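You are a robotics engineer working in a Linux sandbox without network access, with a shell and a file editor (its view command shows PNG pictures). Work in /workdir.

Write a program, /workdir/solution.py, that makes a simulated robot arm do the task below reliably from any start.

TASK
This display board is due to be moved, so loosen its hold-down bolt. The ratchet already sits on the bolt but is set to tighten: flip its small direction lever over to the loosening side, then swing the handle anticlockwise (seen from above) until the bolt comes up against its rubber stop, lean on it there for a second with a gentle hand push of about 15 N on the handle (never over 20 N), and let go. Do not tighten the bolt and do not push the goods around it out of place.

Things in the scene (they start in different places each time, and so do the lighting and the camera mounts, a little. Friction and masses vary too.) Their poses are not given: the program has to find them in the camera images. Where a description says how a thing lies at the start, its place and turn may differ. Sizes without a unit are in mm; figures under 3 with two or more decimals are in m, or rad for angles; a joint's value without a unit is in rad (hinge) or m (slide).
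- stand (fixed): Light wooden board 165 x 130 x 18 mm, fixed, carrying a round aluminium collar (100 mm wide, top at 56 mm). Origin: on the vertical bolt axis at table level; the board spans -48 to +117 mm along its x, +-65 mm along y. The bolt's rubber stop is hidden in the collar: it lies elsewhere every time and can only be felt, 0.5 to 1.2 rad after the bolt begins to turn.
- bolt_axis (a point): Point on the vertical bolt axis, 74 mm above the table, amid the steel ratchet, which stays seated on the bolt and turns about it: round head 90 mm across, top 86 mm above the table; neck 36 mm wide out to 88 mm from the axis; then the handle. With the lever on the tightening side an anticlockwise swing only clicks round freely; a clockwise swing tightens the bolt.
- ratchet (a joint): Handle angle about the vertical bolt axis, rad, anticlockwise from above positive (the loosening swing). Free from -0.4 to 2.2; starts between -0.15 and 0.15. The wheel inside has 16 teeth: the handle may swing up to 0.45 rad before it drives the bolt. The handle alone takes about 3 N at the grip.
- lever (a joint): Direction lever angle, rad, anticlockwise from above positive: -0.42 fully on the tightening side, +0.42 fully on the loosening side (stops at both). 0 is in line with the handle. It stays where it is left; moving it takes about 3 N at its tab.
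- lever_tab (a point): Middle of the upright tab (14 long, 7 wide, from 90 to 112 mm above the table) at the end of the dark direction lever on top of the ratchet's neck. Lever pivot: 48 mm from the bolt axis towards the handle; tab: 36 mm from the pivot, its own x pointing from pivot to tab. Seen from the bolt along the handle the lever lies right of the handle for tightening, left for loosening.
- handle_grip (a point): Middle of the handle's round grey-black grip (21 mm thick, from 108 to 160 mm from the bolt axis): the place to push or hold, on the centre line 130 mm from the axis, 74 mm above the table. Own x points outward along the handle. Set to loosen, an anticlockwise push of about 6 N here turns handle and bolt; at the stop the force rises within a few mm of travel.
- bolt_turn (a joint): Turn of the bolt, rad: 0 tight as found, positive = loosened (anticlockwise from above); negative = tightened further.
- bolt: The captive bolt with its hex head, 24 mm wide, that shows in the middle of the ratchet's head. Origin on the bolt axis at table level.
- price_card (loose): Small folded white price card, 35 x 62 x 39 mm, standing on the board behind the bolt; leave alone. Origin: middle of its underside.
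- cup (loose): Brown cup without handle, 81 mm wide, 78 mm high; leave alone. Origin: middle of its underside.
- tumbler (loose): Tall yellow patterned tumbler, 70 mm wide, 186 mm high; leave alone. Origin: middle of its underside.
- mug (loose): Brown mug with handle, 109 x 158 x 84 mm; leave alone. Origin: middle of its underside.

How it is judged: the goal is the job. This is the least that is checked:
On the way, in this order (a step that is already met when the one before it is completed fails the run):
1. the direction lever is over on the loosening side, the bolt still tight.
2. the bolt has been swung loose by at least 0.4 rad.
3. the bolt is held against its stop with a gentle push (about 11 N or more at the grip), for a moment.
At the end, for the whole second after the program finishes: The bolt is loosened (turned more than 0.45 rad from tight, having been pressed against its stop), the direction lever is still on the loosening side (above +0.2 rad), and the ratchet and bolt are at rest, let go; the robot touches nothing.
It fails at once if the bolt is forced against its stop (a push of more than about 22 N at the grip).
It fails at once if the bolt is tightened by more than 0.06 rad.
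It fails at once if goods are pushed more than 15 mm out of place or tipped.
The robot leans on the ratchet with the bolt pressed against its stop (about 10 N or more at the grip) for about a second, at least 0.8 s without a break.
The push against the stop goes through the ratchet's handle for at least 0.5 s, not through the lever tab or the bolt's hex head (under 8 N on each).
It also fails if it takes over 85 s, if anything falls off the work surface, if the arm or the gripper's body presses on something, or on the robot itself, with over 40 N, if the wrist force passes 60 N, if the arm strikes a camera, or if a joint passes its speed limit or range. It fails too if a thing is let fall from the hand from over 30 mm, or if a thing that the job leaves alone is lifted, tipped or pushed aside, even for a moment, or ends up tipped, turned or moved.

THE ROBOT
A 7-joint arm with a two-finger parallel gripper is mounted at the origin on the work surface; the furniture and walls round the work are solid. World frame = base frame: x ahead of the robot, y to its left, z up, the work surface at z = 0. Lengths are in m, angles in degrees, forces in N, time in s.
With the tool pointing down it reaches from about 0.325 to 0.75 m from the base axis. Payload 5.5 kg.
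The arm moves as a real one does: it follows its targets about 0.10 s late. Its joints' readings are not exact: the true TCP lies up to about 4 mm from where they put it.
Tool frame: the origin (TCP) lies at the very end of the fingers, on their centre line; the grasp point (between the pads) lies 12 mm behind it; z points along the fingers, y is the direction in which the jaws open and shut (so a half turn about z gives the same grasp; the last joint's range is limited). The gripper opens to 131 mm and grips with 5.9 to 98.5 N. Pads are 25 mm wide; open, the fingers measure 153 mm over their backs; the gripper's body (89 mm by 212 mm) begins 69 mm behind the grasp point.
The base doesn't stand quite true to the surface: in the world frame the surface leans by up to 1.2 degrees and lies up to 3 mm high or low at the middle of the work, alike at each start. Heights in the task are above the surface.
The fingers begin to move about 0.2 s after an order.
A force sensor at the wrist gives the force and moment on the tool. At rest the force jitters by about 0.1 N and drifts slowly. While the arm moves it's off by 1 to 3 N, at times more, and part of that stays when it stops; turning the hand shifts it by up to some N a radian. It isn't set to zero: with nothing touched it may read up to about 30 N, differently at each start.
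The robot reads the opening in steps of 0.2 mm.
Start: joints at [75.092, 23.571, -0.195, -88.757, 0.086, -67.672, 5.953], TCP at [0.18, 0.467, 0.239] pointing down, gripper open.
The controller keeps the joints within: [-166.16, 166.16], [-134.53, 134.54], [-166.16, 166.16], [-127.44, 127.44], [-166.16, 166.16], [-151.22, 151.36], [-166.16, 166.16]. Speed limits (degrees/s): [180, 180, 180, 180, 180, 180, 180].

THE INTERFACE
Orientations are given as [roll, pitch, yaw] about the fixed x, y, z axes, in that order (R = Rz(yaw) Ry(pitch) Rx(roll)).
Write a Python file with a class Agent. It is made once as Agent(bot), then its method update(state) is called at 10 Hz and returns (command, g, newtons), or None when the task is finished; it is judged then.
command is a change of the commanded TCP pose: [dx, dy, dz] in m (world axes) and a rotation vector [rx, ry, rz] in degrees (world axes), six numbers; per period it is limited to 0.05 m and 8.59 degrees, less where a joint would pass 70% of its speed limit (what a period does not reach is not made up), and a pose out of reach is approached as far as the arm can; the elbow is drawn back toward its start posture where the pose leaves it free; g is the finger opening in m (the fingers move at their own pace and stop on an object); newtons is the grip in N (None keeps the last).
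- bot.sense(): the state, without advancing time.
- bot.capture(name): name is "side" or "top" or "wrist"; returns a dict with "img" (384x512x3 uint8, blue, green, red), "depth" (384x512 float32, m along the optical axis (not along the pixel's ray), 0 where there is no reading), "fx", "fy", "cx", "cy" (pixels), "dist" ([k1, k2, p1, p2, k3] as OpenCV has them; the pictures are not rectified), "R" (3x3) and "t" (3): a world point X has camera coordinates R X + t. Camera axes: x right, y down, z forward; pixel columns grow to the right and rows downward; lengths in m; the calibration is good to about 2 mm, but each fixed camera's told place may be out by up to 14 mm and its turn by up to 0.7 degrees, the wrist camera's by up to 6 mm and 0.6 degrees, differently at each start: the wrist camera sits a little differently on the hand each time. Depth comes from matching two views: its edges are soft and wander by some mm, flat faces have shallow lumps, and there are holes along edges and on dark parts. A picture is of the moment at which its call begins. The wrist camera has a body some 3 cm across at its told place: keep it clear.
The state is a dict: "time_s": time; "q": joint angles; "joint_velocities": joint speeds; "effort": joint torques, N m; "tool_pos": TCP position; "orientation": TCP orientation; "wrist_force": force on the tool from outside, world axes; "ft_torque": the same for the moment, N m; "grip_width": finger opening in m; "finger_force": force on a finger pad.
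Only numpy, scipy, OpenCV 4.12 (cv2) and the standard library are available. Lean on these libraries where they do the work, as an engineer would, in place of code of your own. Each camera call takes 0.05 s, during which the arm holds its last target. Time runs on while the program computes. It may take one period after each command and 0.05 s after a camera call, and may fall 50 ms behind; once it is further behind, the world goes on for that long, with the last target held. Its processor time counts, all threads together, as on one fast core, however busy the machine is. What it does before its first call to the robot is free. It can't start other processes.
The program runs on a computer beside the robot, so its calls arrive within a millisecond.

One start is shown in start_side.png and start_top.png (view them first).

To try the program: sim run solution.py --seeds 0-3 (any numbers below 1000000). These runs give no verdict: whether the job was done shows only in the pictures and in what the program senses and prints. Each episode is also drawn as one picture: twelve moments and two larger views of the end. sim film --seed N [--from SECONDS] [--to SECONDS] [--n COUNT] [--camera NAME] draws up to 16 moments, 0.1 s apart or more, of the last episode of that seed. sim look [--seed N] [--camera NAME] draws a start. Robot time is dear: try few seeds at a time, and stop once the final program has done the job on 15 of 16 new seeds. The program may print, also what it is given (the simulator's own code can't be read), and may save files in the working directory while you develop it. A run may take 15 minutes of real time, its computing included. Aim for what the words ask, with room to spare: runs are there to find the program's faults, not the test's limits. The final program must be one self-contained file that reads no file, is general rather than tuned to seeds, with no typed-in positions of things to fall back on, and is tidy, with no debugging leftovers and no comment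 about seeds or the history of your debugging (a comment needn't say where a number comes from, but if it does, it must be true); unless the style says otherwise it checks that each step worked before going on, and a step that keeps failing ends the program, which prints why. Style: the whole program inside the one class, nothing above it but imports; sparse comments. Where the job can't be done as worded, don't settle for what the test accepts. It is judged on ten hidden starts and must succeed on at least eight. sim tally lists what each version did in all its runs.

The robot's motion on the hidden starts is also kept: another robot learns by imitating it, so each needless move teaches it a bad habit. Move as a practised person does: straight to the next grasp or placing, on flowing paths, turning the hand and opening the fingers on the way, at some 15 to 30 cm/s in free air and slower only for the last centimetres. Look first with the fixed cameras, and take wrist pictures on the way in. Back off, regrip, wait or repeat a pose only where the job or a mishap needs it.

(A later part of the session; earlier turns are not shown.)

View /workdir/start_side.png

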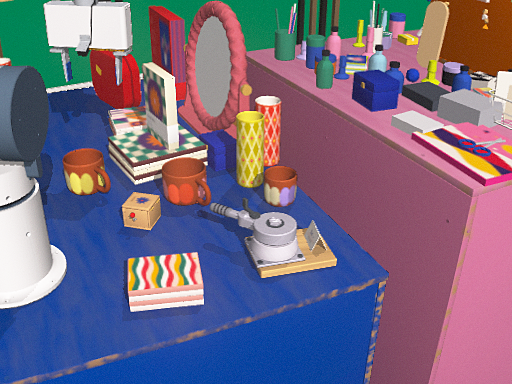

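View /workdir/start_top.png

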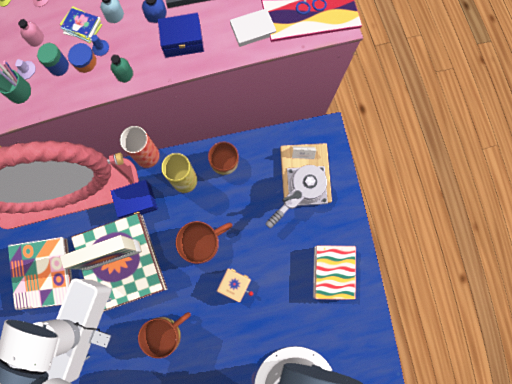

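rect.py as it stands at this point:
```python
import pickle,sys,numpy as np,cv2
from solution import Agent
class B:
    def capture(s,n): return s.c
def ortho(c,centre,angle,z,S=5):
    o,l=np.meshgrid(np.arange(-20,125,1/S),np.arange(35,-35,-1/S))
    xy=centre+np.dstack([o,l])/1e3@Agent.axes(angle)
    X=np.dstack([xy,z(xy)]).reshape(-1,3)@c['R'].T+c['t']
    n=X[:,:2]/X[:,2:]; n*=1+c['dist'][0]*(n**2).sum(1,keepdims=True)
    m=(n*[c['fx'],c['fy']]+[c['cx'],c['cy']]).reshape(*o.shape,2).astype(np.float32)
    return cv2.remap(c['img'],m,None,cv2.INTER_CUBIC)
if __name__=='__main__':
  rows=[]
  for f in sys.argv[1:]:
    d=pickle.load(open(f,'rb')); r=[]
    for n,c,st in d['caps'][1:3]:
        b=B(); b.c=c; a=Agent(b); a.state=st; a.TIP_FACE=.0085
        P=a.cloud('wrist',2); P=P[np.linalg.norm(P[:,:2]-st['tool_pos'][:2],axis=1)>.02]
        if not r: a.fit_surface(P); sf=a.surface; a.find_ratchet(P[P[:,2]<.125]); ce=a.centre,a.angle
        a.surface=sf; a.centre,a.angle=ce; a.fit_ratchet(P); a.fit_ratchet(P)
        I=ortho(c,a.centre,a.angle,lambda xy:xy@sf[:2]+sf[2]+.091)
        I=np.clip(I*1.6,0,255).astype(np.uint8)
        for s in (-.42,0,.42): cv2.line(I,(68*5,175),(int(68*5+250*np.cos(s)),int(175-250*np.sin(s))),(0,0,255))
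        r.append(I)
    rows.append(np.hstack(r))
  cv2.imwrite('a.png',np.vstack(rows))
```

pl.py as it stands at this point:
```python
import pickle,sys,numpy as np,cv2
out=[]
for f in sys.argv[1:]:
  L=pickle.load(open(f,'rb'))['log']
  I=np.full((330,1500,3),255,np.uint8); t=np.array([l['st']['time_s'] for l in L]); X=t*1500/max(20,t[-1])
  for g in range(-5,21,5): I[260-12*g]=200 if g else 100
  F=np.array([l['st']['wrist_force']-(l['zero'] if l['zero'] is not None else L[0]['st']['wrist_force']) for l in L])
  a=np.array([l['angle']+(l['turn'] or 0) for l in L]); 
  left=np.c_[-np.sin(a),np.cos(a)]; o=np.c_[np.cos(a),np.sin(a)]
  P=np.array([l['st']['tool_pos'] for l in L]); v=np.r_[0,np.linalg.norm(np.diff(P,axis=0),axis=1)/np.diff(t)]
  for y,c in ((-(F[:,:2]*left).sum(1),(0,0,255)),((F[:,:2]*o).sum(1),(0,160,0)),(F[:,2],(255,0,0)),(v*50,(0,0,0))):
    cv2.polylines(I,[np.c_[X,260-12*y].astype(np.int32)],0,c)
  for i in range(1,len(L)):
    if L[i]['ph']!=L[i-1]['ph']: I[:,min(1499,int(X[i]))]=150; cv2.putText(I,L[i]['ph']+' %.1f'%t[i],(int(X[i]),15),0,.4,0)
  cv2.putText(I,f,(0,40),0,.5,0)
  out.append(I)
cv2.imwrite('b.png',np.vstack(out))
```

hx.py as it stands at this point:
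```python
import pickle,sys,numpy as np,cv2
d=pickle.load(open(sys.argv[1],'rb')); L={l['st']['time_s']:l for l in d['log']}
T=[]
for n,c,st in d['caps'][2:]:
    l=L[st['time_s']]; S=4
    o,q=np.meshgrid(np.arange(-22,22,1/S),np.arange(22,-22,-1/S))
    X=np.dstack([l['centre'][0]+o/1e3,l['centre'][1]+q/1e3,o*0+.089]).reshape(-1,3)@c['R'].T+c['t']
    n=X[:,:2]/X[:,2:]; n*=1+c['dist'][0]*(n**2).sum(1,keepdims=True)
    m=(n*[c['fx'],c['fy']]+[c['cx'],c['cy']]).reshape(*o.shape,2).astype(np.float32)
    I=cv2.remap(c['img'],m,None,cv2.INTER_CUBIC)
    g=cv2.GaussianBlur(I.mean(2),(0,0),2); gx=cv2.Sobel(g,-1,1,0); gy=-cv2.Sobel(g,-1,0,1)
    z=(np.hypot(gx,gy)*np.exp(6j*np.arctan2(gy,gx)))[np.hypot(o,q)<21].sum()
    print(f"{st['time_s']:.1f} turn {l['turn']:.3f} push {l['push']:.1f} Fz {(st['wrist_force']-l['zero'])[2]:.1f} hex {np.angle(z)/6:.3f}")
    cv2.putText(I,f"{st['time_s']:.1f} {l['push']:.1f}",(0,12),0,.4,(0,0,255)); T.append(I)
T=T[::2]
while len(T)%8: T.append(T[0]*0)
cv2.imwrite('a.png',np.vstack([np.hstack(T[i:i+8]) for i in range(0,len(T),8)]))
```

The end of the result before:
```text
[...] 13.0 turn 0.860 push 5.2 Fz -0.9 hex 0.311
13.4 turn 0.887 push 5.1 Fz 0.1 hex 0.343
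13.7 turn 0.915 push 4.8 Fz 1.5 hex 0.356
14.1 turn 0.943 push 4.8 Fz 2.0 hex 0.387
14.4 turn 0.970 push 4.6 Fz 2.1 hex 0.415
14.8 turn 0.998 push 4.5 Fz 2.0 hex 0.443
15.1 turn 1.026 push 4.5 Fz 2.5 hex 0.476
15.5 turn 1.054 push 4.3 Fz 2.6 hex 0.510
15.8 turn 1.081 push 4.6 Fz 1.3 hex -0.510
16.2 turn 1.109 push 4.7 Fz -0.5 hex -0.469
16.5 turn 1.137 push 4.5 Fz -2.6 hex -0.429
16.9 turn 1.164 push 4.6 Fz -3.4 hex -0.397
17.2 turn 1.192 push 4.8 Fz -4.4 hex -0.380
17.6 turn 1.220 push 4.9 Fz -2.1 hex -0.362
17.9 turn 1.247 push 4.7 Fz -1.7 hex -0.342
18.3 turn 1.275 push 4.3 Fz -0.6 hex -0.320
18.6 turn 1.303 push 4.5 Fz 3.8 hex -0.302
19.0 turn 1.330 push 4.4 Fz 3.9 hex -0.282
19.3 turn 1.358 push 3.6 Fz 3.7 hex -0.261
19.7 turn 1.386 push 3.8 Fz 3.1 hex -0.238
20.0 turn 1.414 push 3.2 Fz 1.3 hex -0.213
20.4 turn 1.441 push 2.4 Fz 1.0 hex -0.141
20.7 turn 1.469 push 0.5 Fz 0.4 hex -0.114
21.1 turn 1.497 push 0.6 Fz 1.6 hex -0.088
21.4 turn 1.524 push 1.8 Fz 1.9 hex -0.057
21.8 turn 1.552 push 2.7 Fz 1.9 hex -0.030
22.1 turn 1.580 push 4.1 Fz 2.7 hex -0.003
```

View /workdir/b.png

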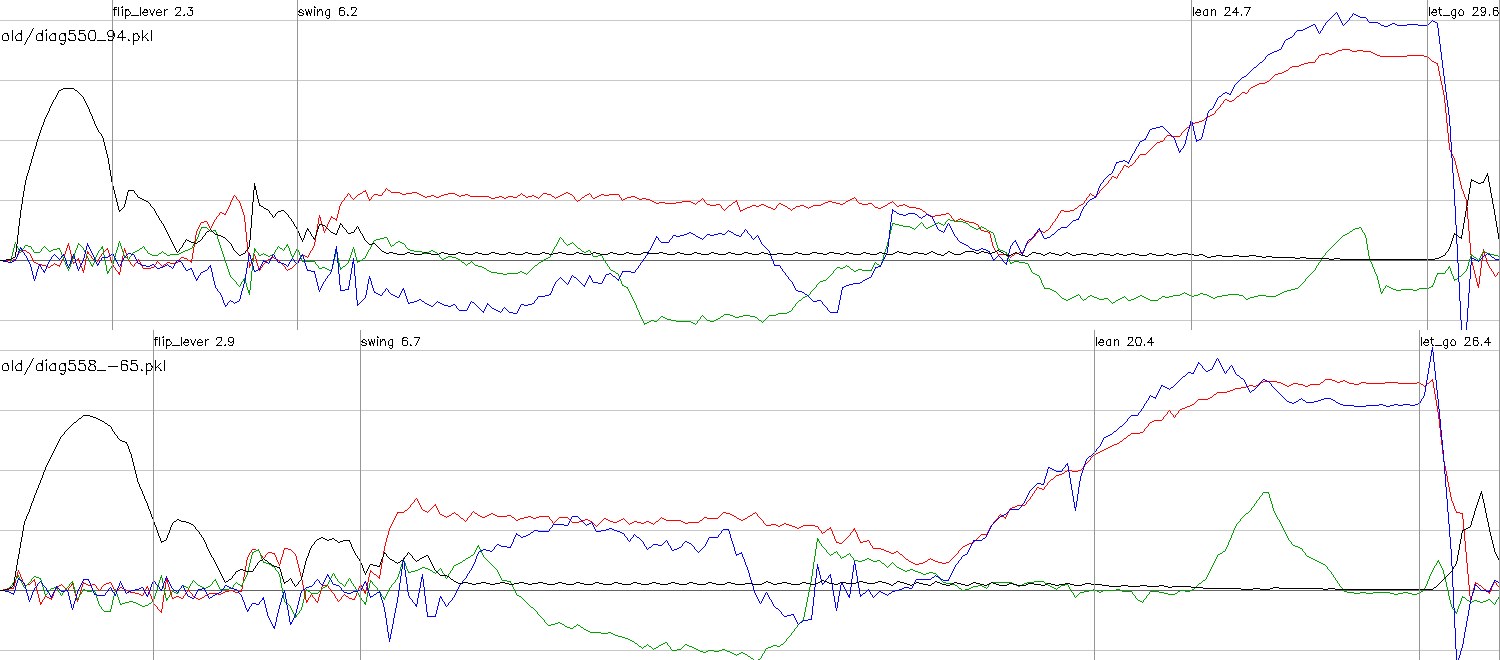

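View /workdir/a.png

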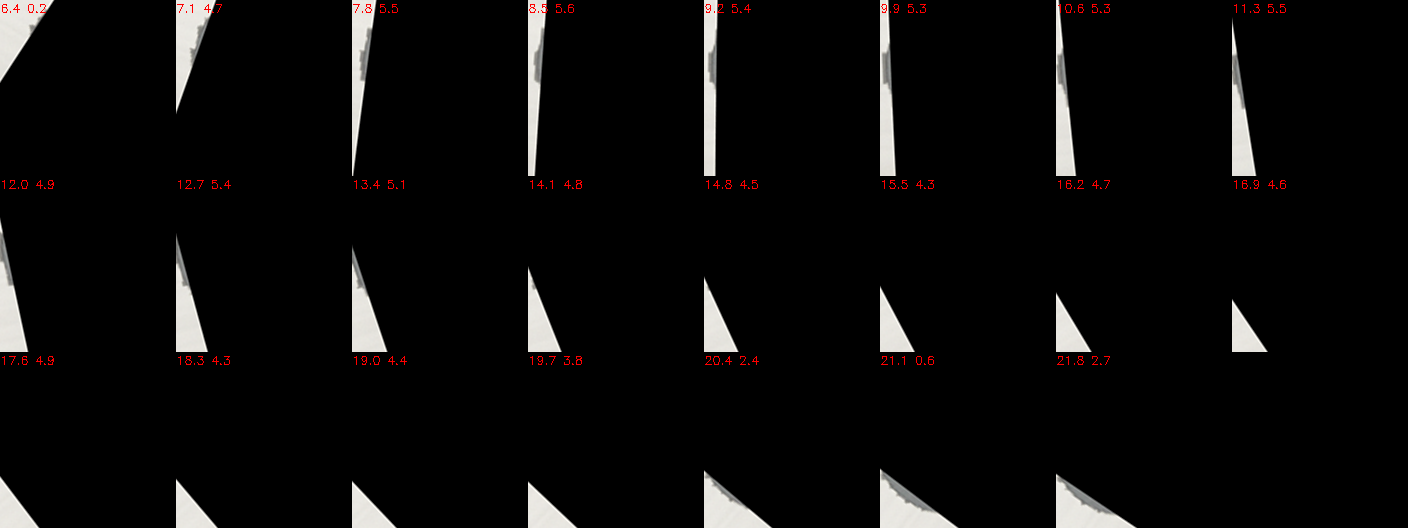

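```bash
cd /workdir; cat > hy.py <<'E'
import pickle,sys,numpy as np,cv2
from rect import *
np.set_printoptions(precision=1,suppress=True,linewidth=200)
d=pickle.load(open(sys.argv[1],'rb')); L={l['st']['time_s']:l for l in d['log']}
T=[]
for n,c,st in d['caps'][2:]:
    l=L[st['time_s']]
    b=B(); b.c=c; a=Agent(b); a.state=st; P=a.cloud('wrist',1); a.fit_surface(P)
    an=l['angle']+l['turn']; o,q=a.axes(an)@(P[:,:2]-l['centre']).T; h=a.heights(P)
    head=(np.hypot(o,q)<.036)&(h>.07)&(h<.1); sh=(o>.094)&(o<.104)&(h>.07)&(h<.088)&(abs(q)<.03)
    nk=(o>.05)&(o<.06)&(h>.07)&(h<.1)&(abs(q)<.03)
    A=np.eye(3);A[:2,:2]=a.axes(an)
    print(f"{st['time_s']:.1f} turn {l['turn']:.3f} F",A@(st['wrist_force']-l['zero']),f"surf {1e3*a.surface@[*st['tool_pos'][:2],1]:.1f} tcpz {st['tool_pos'][2]*1e3:.1f} head {np.median(h[head])*1e3:.1f} shank h {np.percentile(h[sh],80)*1e3:.1f} left {np.median(q[sh])*1e3:.1f} neck {np.median(q[nk])*1e3:.1f}",st['q'],st['effort'])
    o,q=np.meshgrid(np.arange(-150,70,.7),np.arange(70,-150,-.7))
    X=np.dstack([l['centre'][0]+o/1e3,l['centre'][1]+q/1e3,o*0+.017]).reshape(-1,3)@c['R'].T+c['t']
    T.append(cv2.resize(c['img'],None,fx=.75,fy=.75)); cv2.putText(T[-1],f"{st['time_s']:.1f}",(0,12),0,.5,(0,0,255))
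T=T[-31::2]
cv2.imwrite('a.png',np.vstack([np.hstack(T[i:i+4]) for i in range(0,len(T),4)]))
E
python3 hy.py old/diag558*
```

View /workdir/a.png

```text
6.9 turn 0.031 F [ 0.8 -1.6 -0.6] surf -3.0 tcpz 58.5 head 86.1 shank h 81.4 left -2.1 neck -2.8 [  32.6   37.1  -18.3 -114.9    3.8  -22.4   50.3] [-10.9 -63.9 -22.3   5.6   0.4   0.7  -0.4]
7.2 turn 0.169 F [ 0.1 -5.  -4.3] surf -3.1 tcpz 59.4 head 86.1 shank h 81.4 left -9.0 neck -6.6 [  29.3   34.9  -16.6 -118.4    2.5  -19.5   43.3] [-15.3 -86.8   1.2   1.1  -5.5   2.   -0.9]
7.6 turn 0.308 F [ 1.5 -6.8 -0.5] surf -3.2 tcpz 59.5 head 86.1 shank h 81.4 left -9.2 neck -6.4 [  24.    32.   -13.5 -122.4    1.1  -16.5   33.5] [-16.5 -82.2   2.    1.4  -5.2   2.2  -0.9]
8.0 turn 0.402 F [ 1.8 -6.4 -2.2] surf -3.2 tcpz 59.6 head 86.1 shank h 81.4 left -4.3 neck -4.2 [  17.9   29.6  -10.4 -125.1    1.2  -14.8   22. ] [ -7.5 -75.9   0.2   4.    2.9   2.8  -0.9]
8.3 turn 0.444 F [ 0.9 -6.1 -1.3] surf -3.2 tcpz 59.6 head 86.1 shank h 81.4 left -1.3 neck -2.4 [  14.6   28.7   -9.1 -125.7    3.2  -14.6   13.7] [-10.2 -77.7   1.8   2.9   2.2   3.   -0.8]
8.7 turn 0.472 F [ 2.5 -5.7  0.9] surf -3.2 tcpz 59.5 head 86.1 shank h 81.4 left -0.8 neck -2.0 [  13.1   28.5   -8.7 -125.8    4.8  -14.6    9. ] [-13.3 -78.4   2.9   5.    2.2   1.   -0.8]
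9.0 turn 0.500 F [ 2.8 -6.   3.4] surf -3.2 tcpz 59.5 head 86.1 shank h 81.4 left -0.8 neck -1.9 [  11.9   28.2   -8.4 -125.8    6.1  -14.6    5.2] [-13.3 -77.7   3.4   7.8   2.3  -0.7  -0.8]
9.3 turn 0.527 F [ 0.8 -6.1  3.6] surf -3.2 tcpz 59.5 head 86.1 shank h 81.4 left -0.5 neck -2.0 [  10.6   28.    -8.  -125.8    7.3  -14.8    1.5] [-13.2 -76.9   3.6  10.4   2.4  -1.2  -0.7]
9.7 turn 0.555 F [-0.7 -5.9  4.3] surf -3.2 tcpz 59.5 head 86.1 shank h 81.4 left -0.5 neck -1.7 [   9.3   27.8   -7.6 -125.8    8.4  -14.9   -2.1] [-13.2 -76.1   3.7  13.    2.5  -1.8  -0.7]
10.1 turn 0.583 F [-2.2 -6.1  4.9] surf -3.1 tcpz 59.5 head 86.2 shank h 81.4 left -0.5 neck -1.8 [   7.9   27.6   -7.1 -125.7    9.3  -15.1   -5.5] [-13.2 -75.2   3.8  15.8   2.6  -2.3  -0.7]
10.4 turn 0.610 F [-2.7 -6.   5.5] surf -3.1 tcpz 59.5 head 86.1 shank h 81.4 left -0.4 neck -1.7 [   6.4   27.4   -6.5 -125.7   10.1  -15.4   -8.9] [-13.3 -75.    3.9  15.9   2.6  -2.4  -0.7]
10.8 turn 0.638 F [-2.9 -5.6  6.1] surf -3.1 tcpz 59.5 head 86.1 shank h 81.4 left -0.8 neck -1.8 [   4.9   27.1   -5.9 -125.6   10.9  -15.7  -12.2] [-13.3 -74.6   4.   15.9   2.6  -2.4  -0.7]
11.1 turn 0.666 F [-3.6 -5.3  4.9] surf -3.1 tcpz 59.5 head 86.1 shank h 81.5 left -0.7 neck -1.8 [   3.4   27.    -5.3 -125.5   11.6  -16.   -15.4] [-13.3 -74.5   4.1  15.9   2.6  -2.4  -0.7]
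11.4 turn 0.694 F [-3.8 -5.6  5. ] surf -3.1 tcpz 59.5 head 86.1 shank h 81.4 left -0.7 neck -1.8 [   1.9   26.8   -4.7 -125.4   12.2  -16.4  -18.5] [-13.4 -74.7   4.1  16.    2.5  -2.4  -0.7]
11.8 turn 0.721 F [-4.4 -5.7  4.7] surf -3.1 tcpz 59.4 head 86.1 shank h 81.4 left -0.7 neck -2.0 [   0.4   26.6   -4.1 -125.2   12.7  -16.8  -21.6] [-13.4 -75.    4.1  16.1   2.5  -2.4  -0.7]
12.2 turn 0.749 F [-5.  -5.5  3.8] surf -3.0 tcpz 59.3 head 86.1 shank h 81.4 left -1.0 neck -1.7 [  -1.2   26.5   -3.4 -125.1   13.2  -17.2  -24.5] [-13.5 -75.4   4.   16.4   2.4  -2.3  -0.7]
12.5 turn 0.777 F [-5.  -5.8  3.3] surf -3.0 tcpz 59.2 head 86.1 shank h 81.4 left -1.2 neck -1.8 [  -2.7   26.4   -2.8 -124.9   13.6  -17.7  -27.4] [-13.5 -75.2   4.1  16.5   2.4  -2.3  -0.7]
12.8 turn 0.804 F [-4.7 -5.6  3.9] surf -3.0 tcpz 59.2 head 86.1 shank h 81.5 left -1.0 neck -2.0 [  -4.1   26.3   -2.2 -124.7   14.   -18.2  -30.3] [-13.6 -75.5   4.1  16.7   2.4  -2.2  -0.7]
13.2 turn 0.832 F [-5.  -6.   4.4] surf -2.9 tcpz 59.1 head 86.1 shank h 81.4 left -1.0 neck -1.9 [  -5.6   26.3   -1.6 -124.4   14.4  -18.7  -33.1] [-13.7 -75.6   4.   17.    2.3  -2.1  -0.7]
13.6 turn 0.860 F [-5.1 -6.4  5. ] surf -2.9 tcpz 59.1 head 86.1 shank h 81.4 left -1.1 neck -2.0 [  -6.9   26.3   -1.  -124.1   14.8  -19.3  -35.9] [-13.8 -75.2   4.   17.1   2.2  -2.   -0.7]
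13.9 turn 0.887 F [-5.5 -6.1  1.8] surf -2.9 tcpz 59.1 head 86.1 shank h 81.4 left -1.3 neck -2.1 [  -8.3   26.3   -0.5 -123.7   15.1  -19.9  -38.6] [-14.  -71.1   3.7  17.8   2.1  -1.9  -0.7]
14.2 turn 0.915 F [-4.9 -5.4 -0.2] surf -2.8 tcpz 59.3 head 86.1 shank h 81.4 left -1.3 neck -2.1 [  -9.5   26.3   -0.1 -123.3   15.4  -20.6  -41.3] [-13.5 -62.8   4.2  18.8   2.1  -1.7  -0.7]
14.6 turn 0.943 F [-4.4 -5.6 -2.2] surf -2.8 tcpz 59.8 head 86.1 shank h 81.4 left -1.8 neck -2.2 [ -10.7   26.3    0.3 -122.9   15.8  -21.3  -44. ] [-13.2 -50.4   4.6  20.    2.1  -1.3  -0.7]
14.9 turn 0.970 F [-2.4 -5.4 -2.5] surf -2.8 tcpz 60.4 head 86.1 shank h 81.4 left -1.7 neck -2.1 [ -11.8   26.3    0.6 -122.4   16.   -22.   -46.6] [-12.8 -34.3   5.2  21.5   2.1  -0.8  -0.7]
15.3 turn 0.998 F [ 3.6 -4.7  0.5] surf -2.7 tcpz 60.7 head 86.1 shank h 81.4 left -1.3 neck -2.1 [ -13.1   26.4    1.  -121.8   16.3  -22.9  -49.1] [-10.9 -27.3   7.7  24.2   2.6   0.3  -0.8]
15.7 turn 1.026 F [ 2.6 -3.9  0.6] surf -2.7 tcpz 60.8 head 86.1 shank h 81.4 left -1.3 neck -2.0 [ -14.1   26.6    1.3 -121.2   16.5  -23.6  -51.6] [-11.1 -27.1   7.8  24.1   2.6   0.1  -0.8]
16.0 turn 1.054 F [ 2.4 -4.  -0.5] surf -2.6 tcpz 60.9 head 86.1 shank h 81.4 left -1.0 neck -1.8 [ -15.1   26.9    1.6 -120.5   16.7  -24.3  -54.1] [-11.  -27.8   7.8  23.9   2.7  -0.1  -0.8]
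16.4 turn 1.081 F [ 2.4 -3.4 -0.1] surf -2.6 tcpz 60.9 head 86.1 shank h 81.4 left -0.4 neck -1.6 [ -16.    27.2    1.9 -119.7   16.9  -25.1  -56.5] [-10.9 -28.    7.9  23.5   2.8  -0.4  -0.7]
16.7 turn 1.109 F [ 1.9 -3.2 -0.1] surf -2.5 tcpz 60.9 head 86.1 shank h 81.4 left -0.3 neck -1.5 [ -16.9   27.4    2.1 -119.    17.   -25.8  -58.8] [-10.8 -28.2   7.9  23.1   2.9  -0.7  -0.8]
17.1 turn 1.137 F [ 1.5 -2.1  0.8] surf -2.5 tcpz 61.0 head 86.1 shank h 81.5 left -0.5 neck -1.5 [ -17.7   27.7    2.3 -118.3   17.1  -26.6  -61. ] [-10.7 -28.3   8.1  22.8   2.9  -1.   -0.7]
17.4 turn 1.164 F [ 1.4 -2.4  1.2] surf -2.4 tcpz 61.0 head 86.1 shank h 81.4 left -0.4 neck -1.5 [ -18.5   28.     2.5 -117.6   17.1  -27.4  -63.1] [-10.7 -28.5   8.   22.5   2.9  -1.1  -0.7]
17.8 turn 1.192 F [ 0.5 -2.8  1.9] surf -2.4 tcpz 61.0 head 86.2 shank h 81.5 left -0.7 neck -1.4 [ -19.2   28.3    2.6 -116.9   17.1  -28.2  -65.2] [-11.  -28.7   7.7  22.4   2.8  -1.2  -0.7]
18.1 turn 1.220 F [ 0.3 -4.   4.1] surf -2.3 tcpz 61.0 head 86.1 shank h 81.4 left -1.0 neck -1.5 [ -19.9   28.6    2.8 -116.1   17.1  -29.1  -67.2] [-11.4 -28.6   7.4  22.7   1.2  -0.9  -0.7]
18.4 turn 1.247 F [ 0.7 -5.4  5.4] surf -2.3 tcpz 60.9 head 86.2 shank h 81.5 left -1.1 neck -1.7 [ -20.5   28.9    2.9 -115.4   17.1  -29.9  -69.2] [-11.6 -28.9   7.4  23.3  -2.9  -0.4  -0.7]
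18.8 turn 1.275 F [ 0.6 -6.8  6.7] surf -2.3 tcpz 60.9 head 86.1 shank h 81.4 left -1.4 neck -1.8 [ -21.2   29.3    3.1 -114.6   17.1  -30.8  -71. ] [-11.7 -29.    7.5  24.   -5.3  -0.   -0.8]
19.1 turn 1.303 F [ 0.6 -7.6  8.2] surf -2.2 tcpz 60.8 head 86.2 shank h 81.4 left -1.6 neck -1.9 [ -21.7   29.6    3.2 -113.8   17.   -31.6  -72.9] [-12.  -29.4   7.3  24.5  -5.1   0.3  -0.8]
19.5 turn 1.330 F [ 0.4 -8.9 10.2] surf -2.2 tcpz 60.8 head 86.1 shank h 81.4 left -2.1 neck -2.0 [ -22.3   30.     3.4 -113.    16.8  -32.5  -74.6] [-12.2 -29.4   7.3  24.9  -5.2   0.6  -0.8]
19.9 turn 1.358 F [  0.4 -10.   10.5] surf -2.1 tcpz 60.8 head 86.1 shank h 81.4 left -2.4 neck -2.1 [ -22.8   30.4    3.6 -112.2   16.7  -33.3  -76.4] [-12.4 -30.    7.1  25.5  -5.3   1.   -0.8]
20.2 turn 1.386 F [ -0.1 -10.5  10.9] surf -2.0 tcpz 60.7 head 86.2 shank h 81.4 left -2.5 neck -2.5 [ -23.3   30.8    3.7 -111.4   16.4  -34.2  -78. ] [-12.6 -30.8   7.   26.1  -5.4   1.2  -0.8]
20.6 turn 1.404 F [ -0.  -11.7  12.7] surf -2.0 tcpz 60.7 head 86.1 shank h 81.4 left -2.1 neck -1.9 [ -23.7   31.1    3.8 -110.6   16.3  -35.   -79.5] [-12.5 -31.    6.8  26.3  -5.5   1.6  -0.8]
20.9 turn 1.423 F [ -0.1 -12.5  13.8] surf -2.0 tcpz 60.7 head 86.1 shank h 81.4 left -2.2 neck -2.2 [ -23.9   31.4    3.8 -110.    16.2  -35.6  -80.6] [-12.7 -30.9   7.3  26.7  -5.5   1.9  -0.8]
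21.2 turn 1.441 F [ -1.1 -13.2  15.1] surf -1.9 tcpz 60.7 head 86.1 shank h 81.3 left -2.5 neck -2.2 [ -24.1   31.7    3.8 -109.3   16.1  -36.2  -81.7] [-13.1 -31.    8.8  26.9  -5.7   2.1  -0.8]
21.6 turn 1.459 F [ -0.2 -14.2  17. ] surf -1.9 tcpz 60.8 head 86.2 shank h 81.3 left -2.7 neck -2.2 [ -24.4   32.     3.9 -108.7   15.9  -36.8  -82.8] [-12.7 -30.9   7.3  27.3  -5.5   2.4  -0.8]
21.9 turn 1.474 F [ -0.1 -15.1  17.5] surf -1.9 tcpz 60.7 head 86.1 shank h 81.4 left -2.4 neck -2.2 [ -24.6   32.3    3.9 -108.2   15.8  -37.3  -83.8] [-13.  -31.    7.3  27.8  -5.5   2.7  -0.8]
22.3 turn 1.485 F [  0.4 -15.9  19. ] surf -1.8 tcpz 60.7 head 86.1 shank h 81.4 left -2.6 neck -2.2 [ -24.7   32.5    3.9 -107.7   15.8  -37.8  -84.6] [-12.4 -31.3   6.   28.   -5.4   3.   -0.8]
22.6 turn 1.494 F [  2.8 -16.4  19.3] surf -1.8 tcpz 60.5 head 86.1 shank h 81.3 left -2.5 neck -2.2 [ -24.8   32.7    3.9 -107.3   15.7  -38.2  -85.2] [-11.5 -32.2   1.7  28.8  -5.    3.2  -0.8]
```

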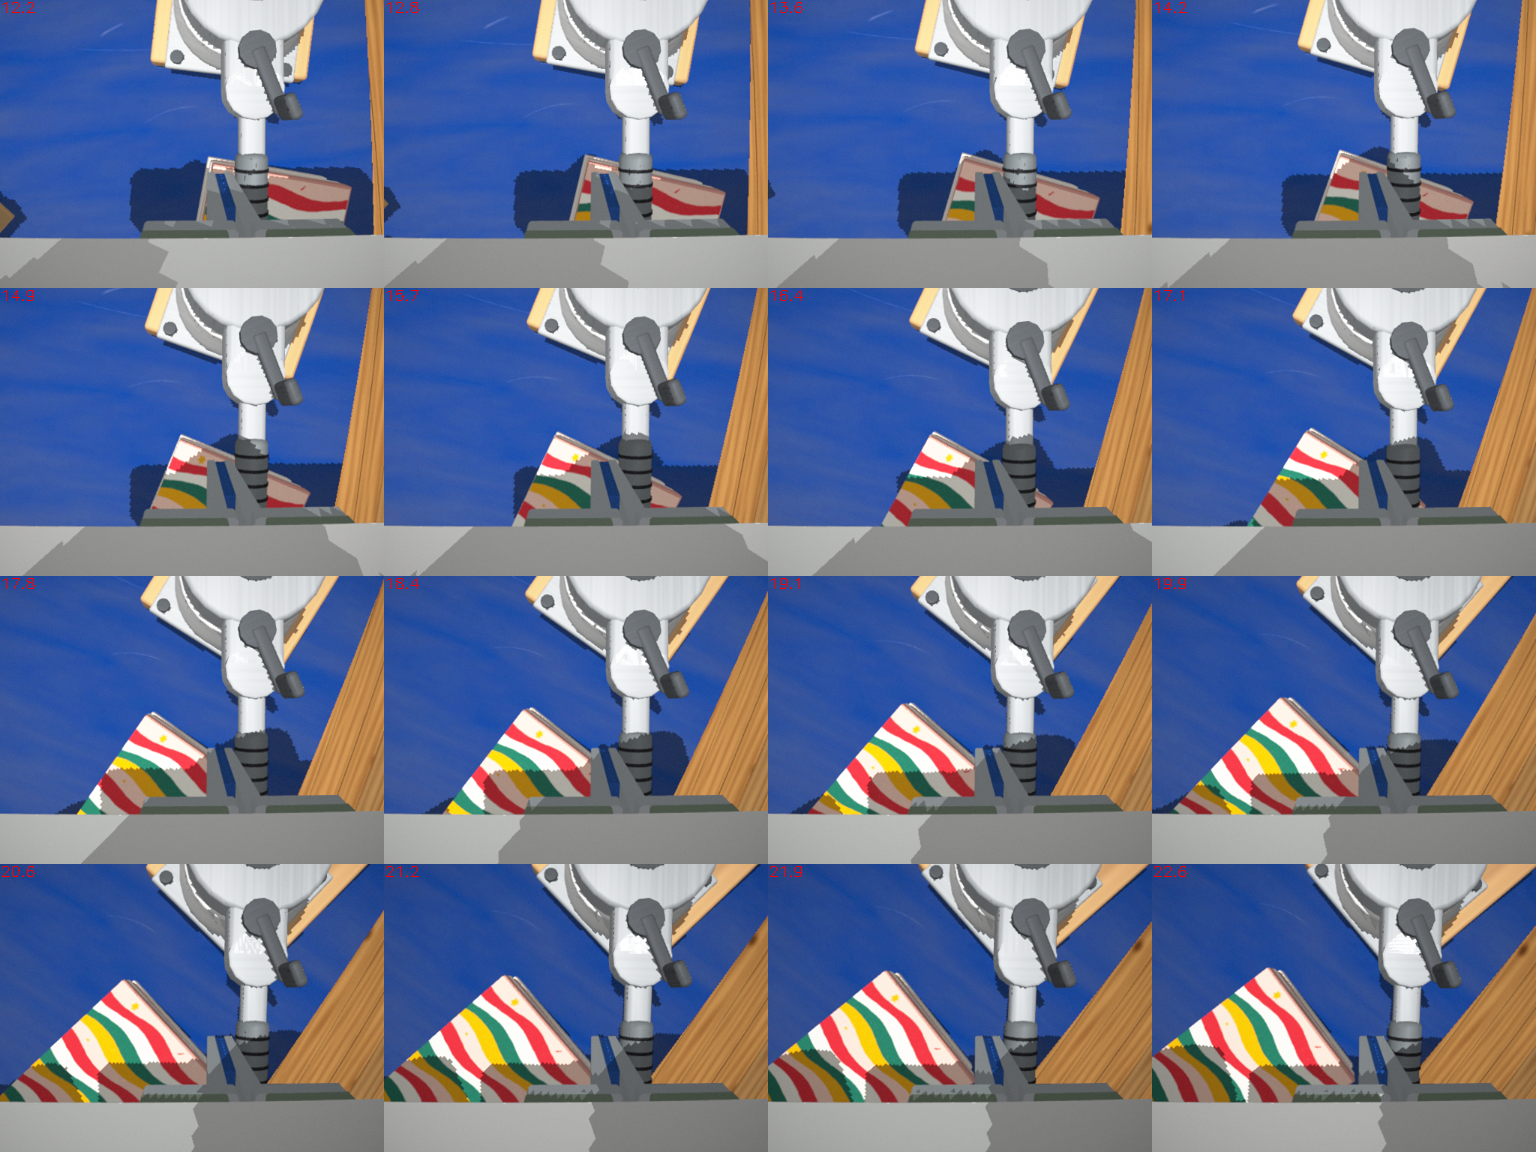

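```bash
cd /workdir; cat > diag.txt <<'E'

Dbg=Agent
class Agent(Dbg):
    V=0.035
    def choose_skew(s,p): s.skew=np.radians(-60)
    def step(s,pose):
        r=Base.step(s,pose)
        if s.state['time_s']>3.0 and len(s.forces)%2==0:
            s.bot.capture('wrist'); s.bot.caps[-1][1].pop('depth'); s.lastn=len(s.bot.caps)
        return r
    def swing(s):
        s.turn=-.06
        while s.push()<11 and s.turn<1.9: yield s.advance(s.V*.1)
    def lean(s):
        for i in range(30):
            yield s.advance(np.clip(.0005*(15-s.push()),-.002,.002))
E
cat solution.py dbg.txt diag.txt > dev2.py; sim run dev2.py --seeds 0-1 | cut -c1-400; python3 pl.py r/*
sed -i "s/l=L\[st\['time_s'\]\]; S=4/l=L[st['time_s']]; S=4; l['turn']=l['turn'] or 0; l['push']=l['push'] or 0/; s/<21\]/<16]/" hx.py; for f in r/558* r/550*; do python3 hx.py $f; done
```

View /workdir/b.png

View /workdir/a.png

```text
seed 0: ran (20.8 s)
  peaks (forces smoothed over 0.04 s; joint_speed as a share of its limit): {'wrist_N': 21.3, 'joint_speed': 0.23}
  printed:
    0.00 approach cpu 0.075 c [ 0.5587 -0.0651] a 2.548 skew -60 found [1.62, 1.3] q None off 0 lever None surf [ 0.0147 -0.0045 -0.0085]
    2.85 flip_lever cpu 0.046 c [ 0.5497 -0.0605] a 2.575 skew -60 found [1.88] q (350, np.float64(0.001050881540293279)) off [0.1 1.1 0. ] lever None surf [ 0.017  -0.009  -0.0102]
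    7.60 swing cpu 0.026 c [ 0.5496 -0.0587] a 2.584 skew -60 found [1.88] q (259, np.float64(0.0010902628391981604)) off [0.3 1.4 0. ] lever 0.39186703472922924 surf [ 0.017  -0.009  -0.0102]
    Done: bolt loosened to its stop.
    turn 1.435 lean [11.3, 11.1, 12.1, 13.0, 13.5, 13.7, 14.0, 14.4, 14.7, 14.2, 14.2, 14.4, 14.0, 14.0, 14.6, 14.9, 14.8, 14.4, 14.8, 15.3, 14.9, 14.6, 14.3, 14.9, 15.0, 14.9, 15.0, 14.9, 14.6, 14.8] end [ 0.4  0.5 -0.1]
    r/558_-65.pkl
seed 1: ran (21.7 s)
  peaks (forces smoothed over 0.04 s; joint_speed as a share of its limit): {'wrist_N': 23.09, 'joint_speed': 0.29}
  printed:
    0.00 approach cpu 0.065 c [0.5506 0.0942] a 2.548 skew -60 found [1.7, 1.17] q None off 0 lever None surf [ 0.0141  0.003  -0.0136]
    2.25 flip_lever cpu 0.033 c [0.5606 0.0788] a 2.577 skew -60 found [1.81] q (327, np.float64(0.0012298816123388207)) off [ 1.  -4.5  0. ] lever None surf [ 0.0114 -0.0089 -0.0072]
    6.85 swing cpu 0.022 c [0.5624 0.0811] a 2.594 skew -60 found [1.81] q (265, np.float64(0.0011459125974954826)) off [ 1.2 -3.6  0. ] lever 0.4149627405486267 surf [ 0.0114 -0.0089 -0.0072]
    Done: bolt loosened to its stop.
    turn 1.754 lean [11.1, 13.0, 13.5, 14.1, 14.6, 14.2, 14.3, 14.1, 14.2, 14.3, 14.6, 14.4, 14.7, 14.7, 15.0, 14.6, 14.7, 14.7, 14.9, 14.7, 14.7, 14.9, 14.8, 14.9, 15.0, 14.8, 14.6, 14.7, 15.3, 15.1] end [ 0.6 -0.7  0.2]
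    r/550_94.pkl
seed 0 drawn, picture: /workdir/pics/film_17_0.png
seed 1 drawn, picture: /workdir/pics/film_17_1.png
2 run
3.2 turn 0.000 push 0.0 Fz -0.1 hex 0.027
3.5 turn 0.000 push 0.0 Fz 0.7 hex 0.026
3.7 turn 0.000 push 0.0 Fz 0.3 hex 0.034
4.0 turn 0.000 push 0.0 Fz -0.3 hex 0.032
4.2 turn 0.000 push 0.0 Fz 0.2 hex 0.021
4.5 turn 0.000 push 0.0 Fz -0.3 hex 0.027
4.7 turn 0.000 push 0.0 Fz -0.2 hex 0.031
5.0 turn 0.000 push 0.0 Fz -0.2 hex 0.039
5.2 turn 0.000 push 0.0 Fz -0.4 hex 0.028
5.5 turn 0.000 push 0.0 Fz -0.6 hex 0.031
5.7 turn 0.000 push 0.0 Fz -2.9 hex 0.027
6.0 turn 0.000 push 0.0 Fz -1.9 hex 0.023
6.2 turn 0.000 push 0.0 Fz -0.1 hex 0.028
6.5 turn 0.000 push 0.0 Fz -0.1 hex 0.032
6.7 turn 0.000 push 0.0 Fz 0.6 hex 0.060
7.0 turn 0.000 push 0.0 Fz 0.4 hex 0.030
7.2 turn 0.000 push 0.0 Fz 0.0 hex 0.022
7.5 turn 0.000 push 0.0 Fz -0.2 hex 0.023
7.6 turn -0.033 push -0.2 Fz -0.8 hex 0.016
7.8 turn -0.006 push 0.2 Fz -0.3 hex 0.019
8.0 turn 0.048 push -1.1 Fz -1.1 hex -0.051
8.2 turn 0.102 push 3.6 Fz -2.8 hex 0.009
8.5 turn 0.155 push 6.1 Fz -3.0 hex 0.027
8.8 turn 0.209 push 6.8 Fz -2.2 hex 0.024
9.0 turn 0.263 push 6.6 Fz -1.6 hex 0.050
9.2 turn 0.317 push 7.1 Fz -1.5 hex 0.102
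9.5 turn 0.371 push 7.2 Fz -1.4 hex 0.159
9.8 turn 0.425 push 6.9 Fz -1.1 hex 0.206
10.0 turn 0.478 push 7.7 Fz -1.2 hex 0.262
10.2 turn 0.532 push 7.5 Fz -0.5 hex 0.318
10.5 turn 0.586 push 7.2 Fz 0.1 hex 0.373
10.8 turn 0.640 push 6.9 Fz 0.3 hex 0.427
11.0 turn 0.694 push 7.1 Fz -0.4 hex 0.482
11.2 turn 0.748 push 7.5 Fz 0.5 hex -0.508
11.5 turn 0.802 push 7.3 Fz -0.2 hex -0.451
11.8 turn 0.855 push 7.1 Fz 2.9 hex -0.407
12.0 turn 0.909 push 6.7 Fz 4.4 hex -0.387
12.2 turn 0.963 push 6.7 Fz 1.8 hex -0.382
12.5 turn 1.017 push 6.1 Fz -4.1 hex -0.356
12.8 turn 1.071 push 3.7 Fz -1.9 hex -0.365
13.0 turn 1.125 push 2.8 Fz 1.3 hex -0.394
13.2 turn 1.178 push 3.2 Fz 2.2 hex -0.393
13.5 turn 1.232 push 4.4 Fz 3.1 hex -0.395
13.8 turn 1.286 push 6.9 Fz 6.3 hex -0.401
14.0 turn 1.340 push 9.8 Fz 8.8 hex -0.388
14.2 turn 1.369 push 11.1 Fz 10.7 hex -0.379
14.5 turn 1.388 push 13.0 Fz 13.3 hex -0.370
14.8 turn 1.399 push 13.7 Fz 14.3 hex -0.371
15.0 turn 1.405 push 14.4 Fz 12.4 hex -0.367
15.2 turn 1.409 push 14.2 Fz 12.7 hex -0.366
15.5 turn 1.414 push 14.4 Fz 13.5 hex -0.367
15.8 turn 1.422 push 14.0 Fz 12.8 hex -0.364
16.0 turn 1.424 push 14.9 Fz 13.4 hex -0.358
16.2 turn 1.427 push 14.4 Fz 13.0 hex -0.362
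16.5 turn 1.426 push 15.3 Fz 16.0 hex -0.367
16.8 turn 1.428 push 14.6 Fz 13.6 hex -0.363
17.0 turn 1.432 push 14.9 Fz 14.9 hex -0.367
17.2 turn 1.432 push 14.9 Fz 13.7 hex -0.365
17.5 turn 1.432 push 14.9 Fz 14.5 hex -0.363
17.8 turn 1.435 push 14.8 Fz 13.5 hex -0.361
18.0 turn 1.435 push 14.7 Fz 14.5 hex -0.363
18.2 turn 1.435 push 9.0 Fz 8.4 hex -0.369
18.5 turn 1.435 push 8.1 Fz 4.9 hex -0.347
18.8 turn 1.435 push 2.5 Fz -4.1 hex -0.367
19.0 turn 1.435 push -0.2 Fz -0.7 hex -0.369
19.2 turn 1.435 push 0.8 Fz -0.1 hex -0.369
3.2 turn 0.000 push 0.0 Fz -0.6 hex 0.172
3.5 turn 0.000 push 0.0 Fz 0.3 hex 0.173
3.7 turn 0.000 push 0.0 Fz -0.2 hex 0.163
4.0 turn 0.000 push 0.0 Fz -0.8 hex 0.165
4.2 turn 0.000 push 0.0 Fz -0.1 hex 0.166
4.5 turn 0.000 push 0.0 Fz 0.3 hex 0.160
4.7 turn 0.000 push 0.0 Fz -0.5 hex 0.179
5.0 turn 0.000 push 0.0 Fz -3.1 hex 0.176
5.2 turn 0.000 push 0.0 Fz -2.0 hex 0.175
5.5 turn 0.000 push 0.0 Fz -0.3 hex 0.171
5.7 turn 0.000 push 0.0 Fz -0.3 hex 0.175
6.0 turn 0.000 push 0.0 Fz -0.1 hex 0.171
6.2 turn 0.000 push 0.0 Fz 1.3 hex -0.141
6.5 turn 0.000 push 0.0 Fz -0.3 hex -0.224
6.7 turn 0.000 push 0.0 Fz 0.3 hex -0.243
6.8 turn -0.033 push 0.0 Fz -0.3 hex -0.245
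7.0 turn -0.006 push 0.4 Fz 0.1 hex -0.259
7.2 turn 0.048 push -0.8 Fz -0.9 hex -0.226
7.5 turn 0.102 push 3.4 Fz -1.3 hex -0.155
7.8 turn 0.155 push 2.9 Fz 0.2 hex -0.092
8.0 turn 0.209 push 3.9 Fz 1.2 hex -0.039
8.2 turn 0.263 push 4.0 Fz 1.4 hex 0.018
8.5 turn 0.317 push 6.0 Fz 1.6 hex 0.056
8.8 turn 0.371 push 6.8 Fz 2.0 hex 0.095
9.0 turn 0.425 push 7.0 Fz 2.0 hex 0.150
9.2 turn 0.478 push 7.5 Fz 2.4 hex 0.200
9.5 turn 0.532 push 7.2 Fz 2.1 hex 0.249
9.8 turn 0.586 push 7.2 Fz 2.9 hex 0.302
10.0 turn 0.640 push 7.4 Fz 2.2 hex 0.356
10.2 turn 0.694 push 7.1 Fz 2.8 hex 0.409
10.5 turn 0.748 push 7.0 Fz 2.4 hex 0.463
10.8 turn 0.802 push 7.3 Fz 2.3 hex 0.517
11.0 turn 0.855 push 6.6 Fz 3.1 hex -0.472
11.2 turn 0.909 push 7.0 Fz 3.3 hex -0.417
11.5 turn 0.963 push 6.9 Fz 2.9 hex -0.368
11.8 turn 1.017 push 6.8 Fz 3.1 hex -0.319
12.0 turn 1.071 push 6.0 Fz 4.4 hex -0.263
12.2 turn 1.125 push 6.7 Fz 6.3 hex -0.206
12.5 turn 1.178 push 6.6 Fz 2.3 hex -0.156
12.8 turn 1.232 push 6.3 Fz -4.4 hex -0.106
13.0 turn 1.286 push 6.2 Fz -4.8 hex -0.066
13.2 turn 1.340 push 4.8 Fz -3.0 hex -0.031
13.5 turn 1.394 push 3.5 Fz 0.8 hex 0.012
13.8 turn 1.448 push 2.1 Fz 1.7 hex 0.053
14.0 turn 1.502 push 1.4 Fz 1.6 hex 0.095
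14.2 turn 1.555 push 3.3 Fz 4.5 hex 0.155
14.5 turn 1.609 push 7.0 Fz 5.9 hex 0.206
14.8 turn 1.663 push 8.6 Fz 8.8 hex 0.267
15.0 turn 1.705 push 11.1 Fz 12.4 hex 0.331
15.2 turn 1.718 push 13.5 Fz 14.6 hex 0.381
15.5 turn 1.723 push 14.6 Fz 16.1 hex 0.408
15.8 turn 1.729 push 14.3 Fz 14.5 hex 0.406
16.0 turn 1.735 push 14.2 Fz 15.0 hex 0.410
16.2 turn 1.739 push 14.6 Fz 15.4 hex 0.422
16.5 turn 1.743 push 14.7 Fz 15.9 hex 0.426
16.8 turn 1.744 push 15.0 Fz 16.4 hex 0.431
17.0 turn 1.747 push 14.7 Fz 16.3 hex 0.435
17.2 turn 1.748 push 14.9 Fz 16.5 hex 0.433
17.5 turn 1.751 push 14.7 Fz 16.1 hex 0.438
17.8 turn 1.752 push 14.8 Fz 16.6 hex 0.439
18.0 turn 1.752 push 15.0 Fz 16.7 hex 0.441
18.2 turn 1.754 push 14.6 Fz 16.2 hex 0.443
18.5 turn 1.754 push 15.3 Fz 16.8 hex 0.442
18.8 turn 1.754 push 14.6 Fz 16.4 hex 0.443
19.0 turn 1.754 push 9.1 Fz 10.2 hex 0.438
19.2 turn 1.754 push 7.5 Fz 9.3 hex 0.393
19.5 turn 1.754 push 5.0 Fz -5.5 hex 0.351
19.8 turn 1.754 push -0.8 Fz -0.1 hex 0.303
20.0 turn 1.754 push -0.3 Fz 0.2 hex 0.168
20.2 turn 1.754 push -0.6 Fz 0.6 hex 0.092
```

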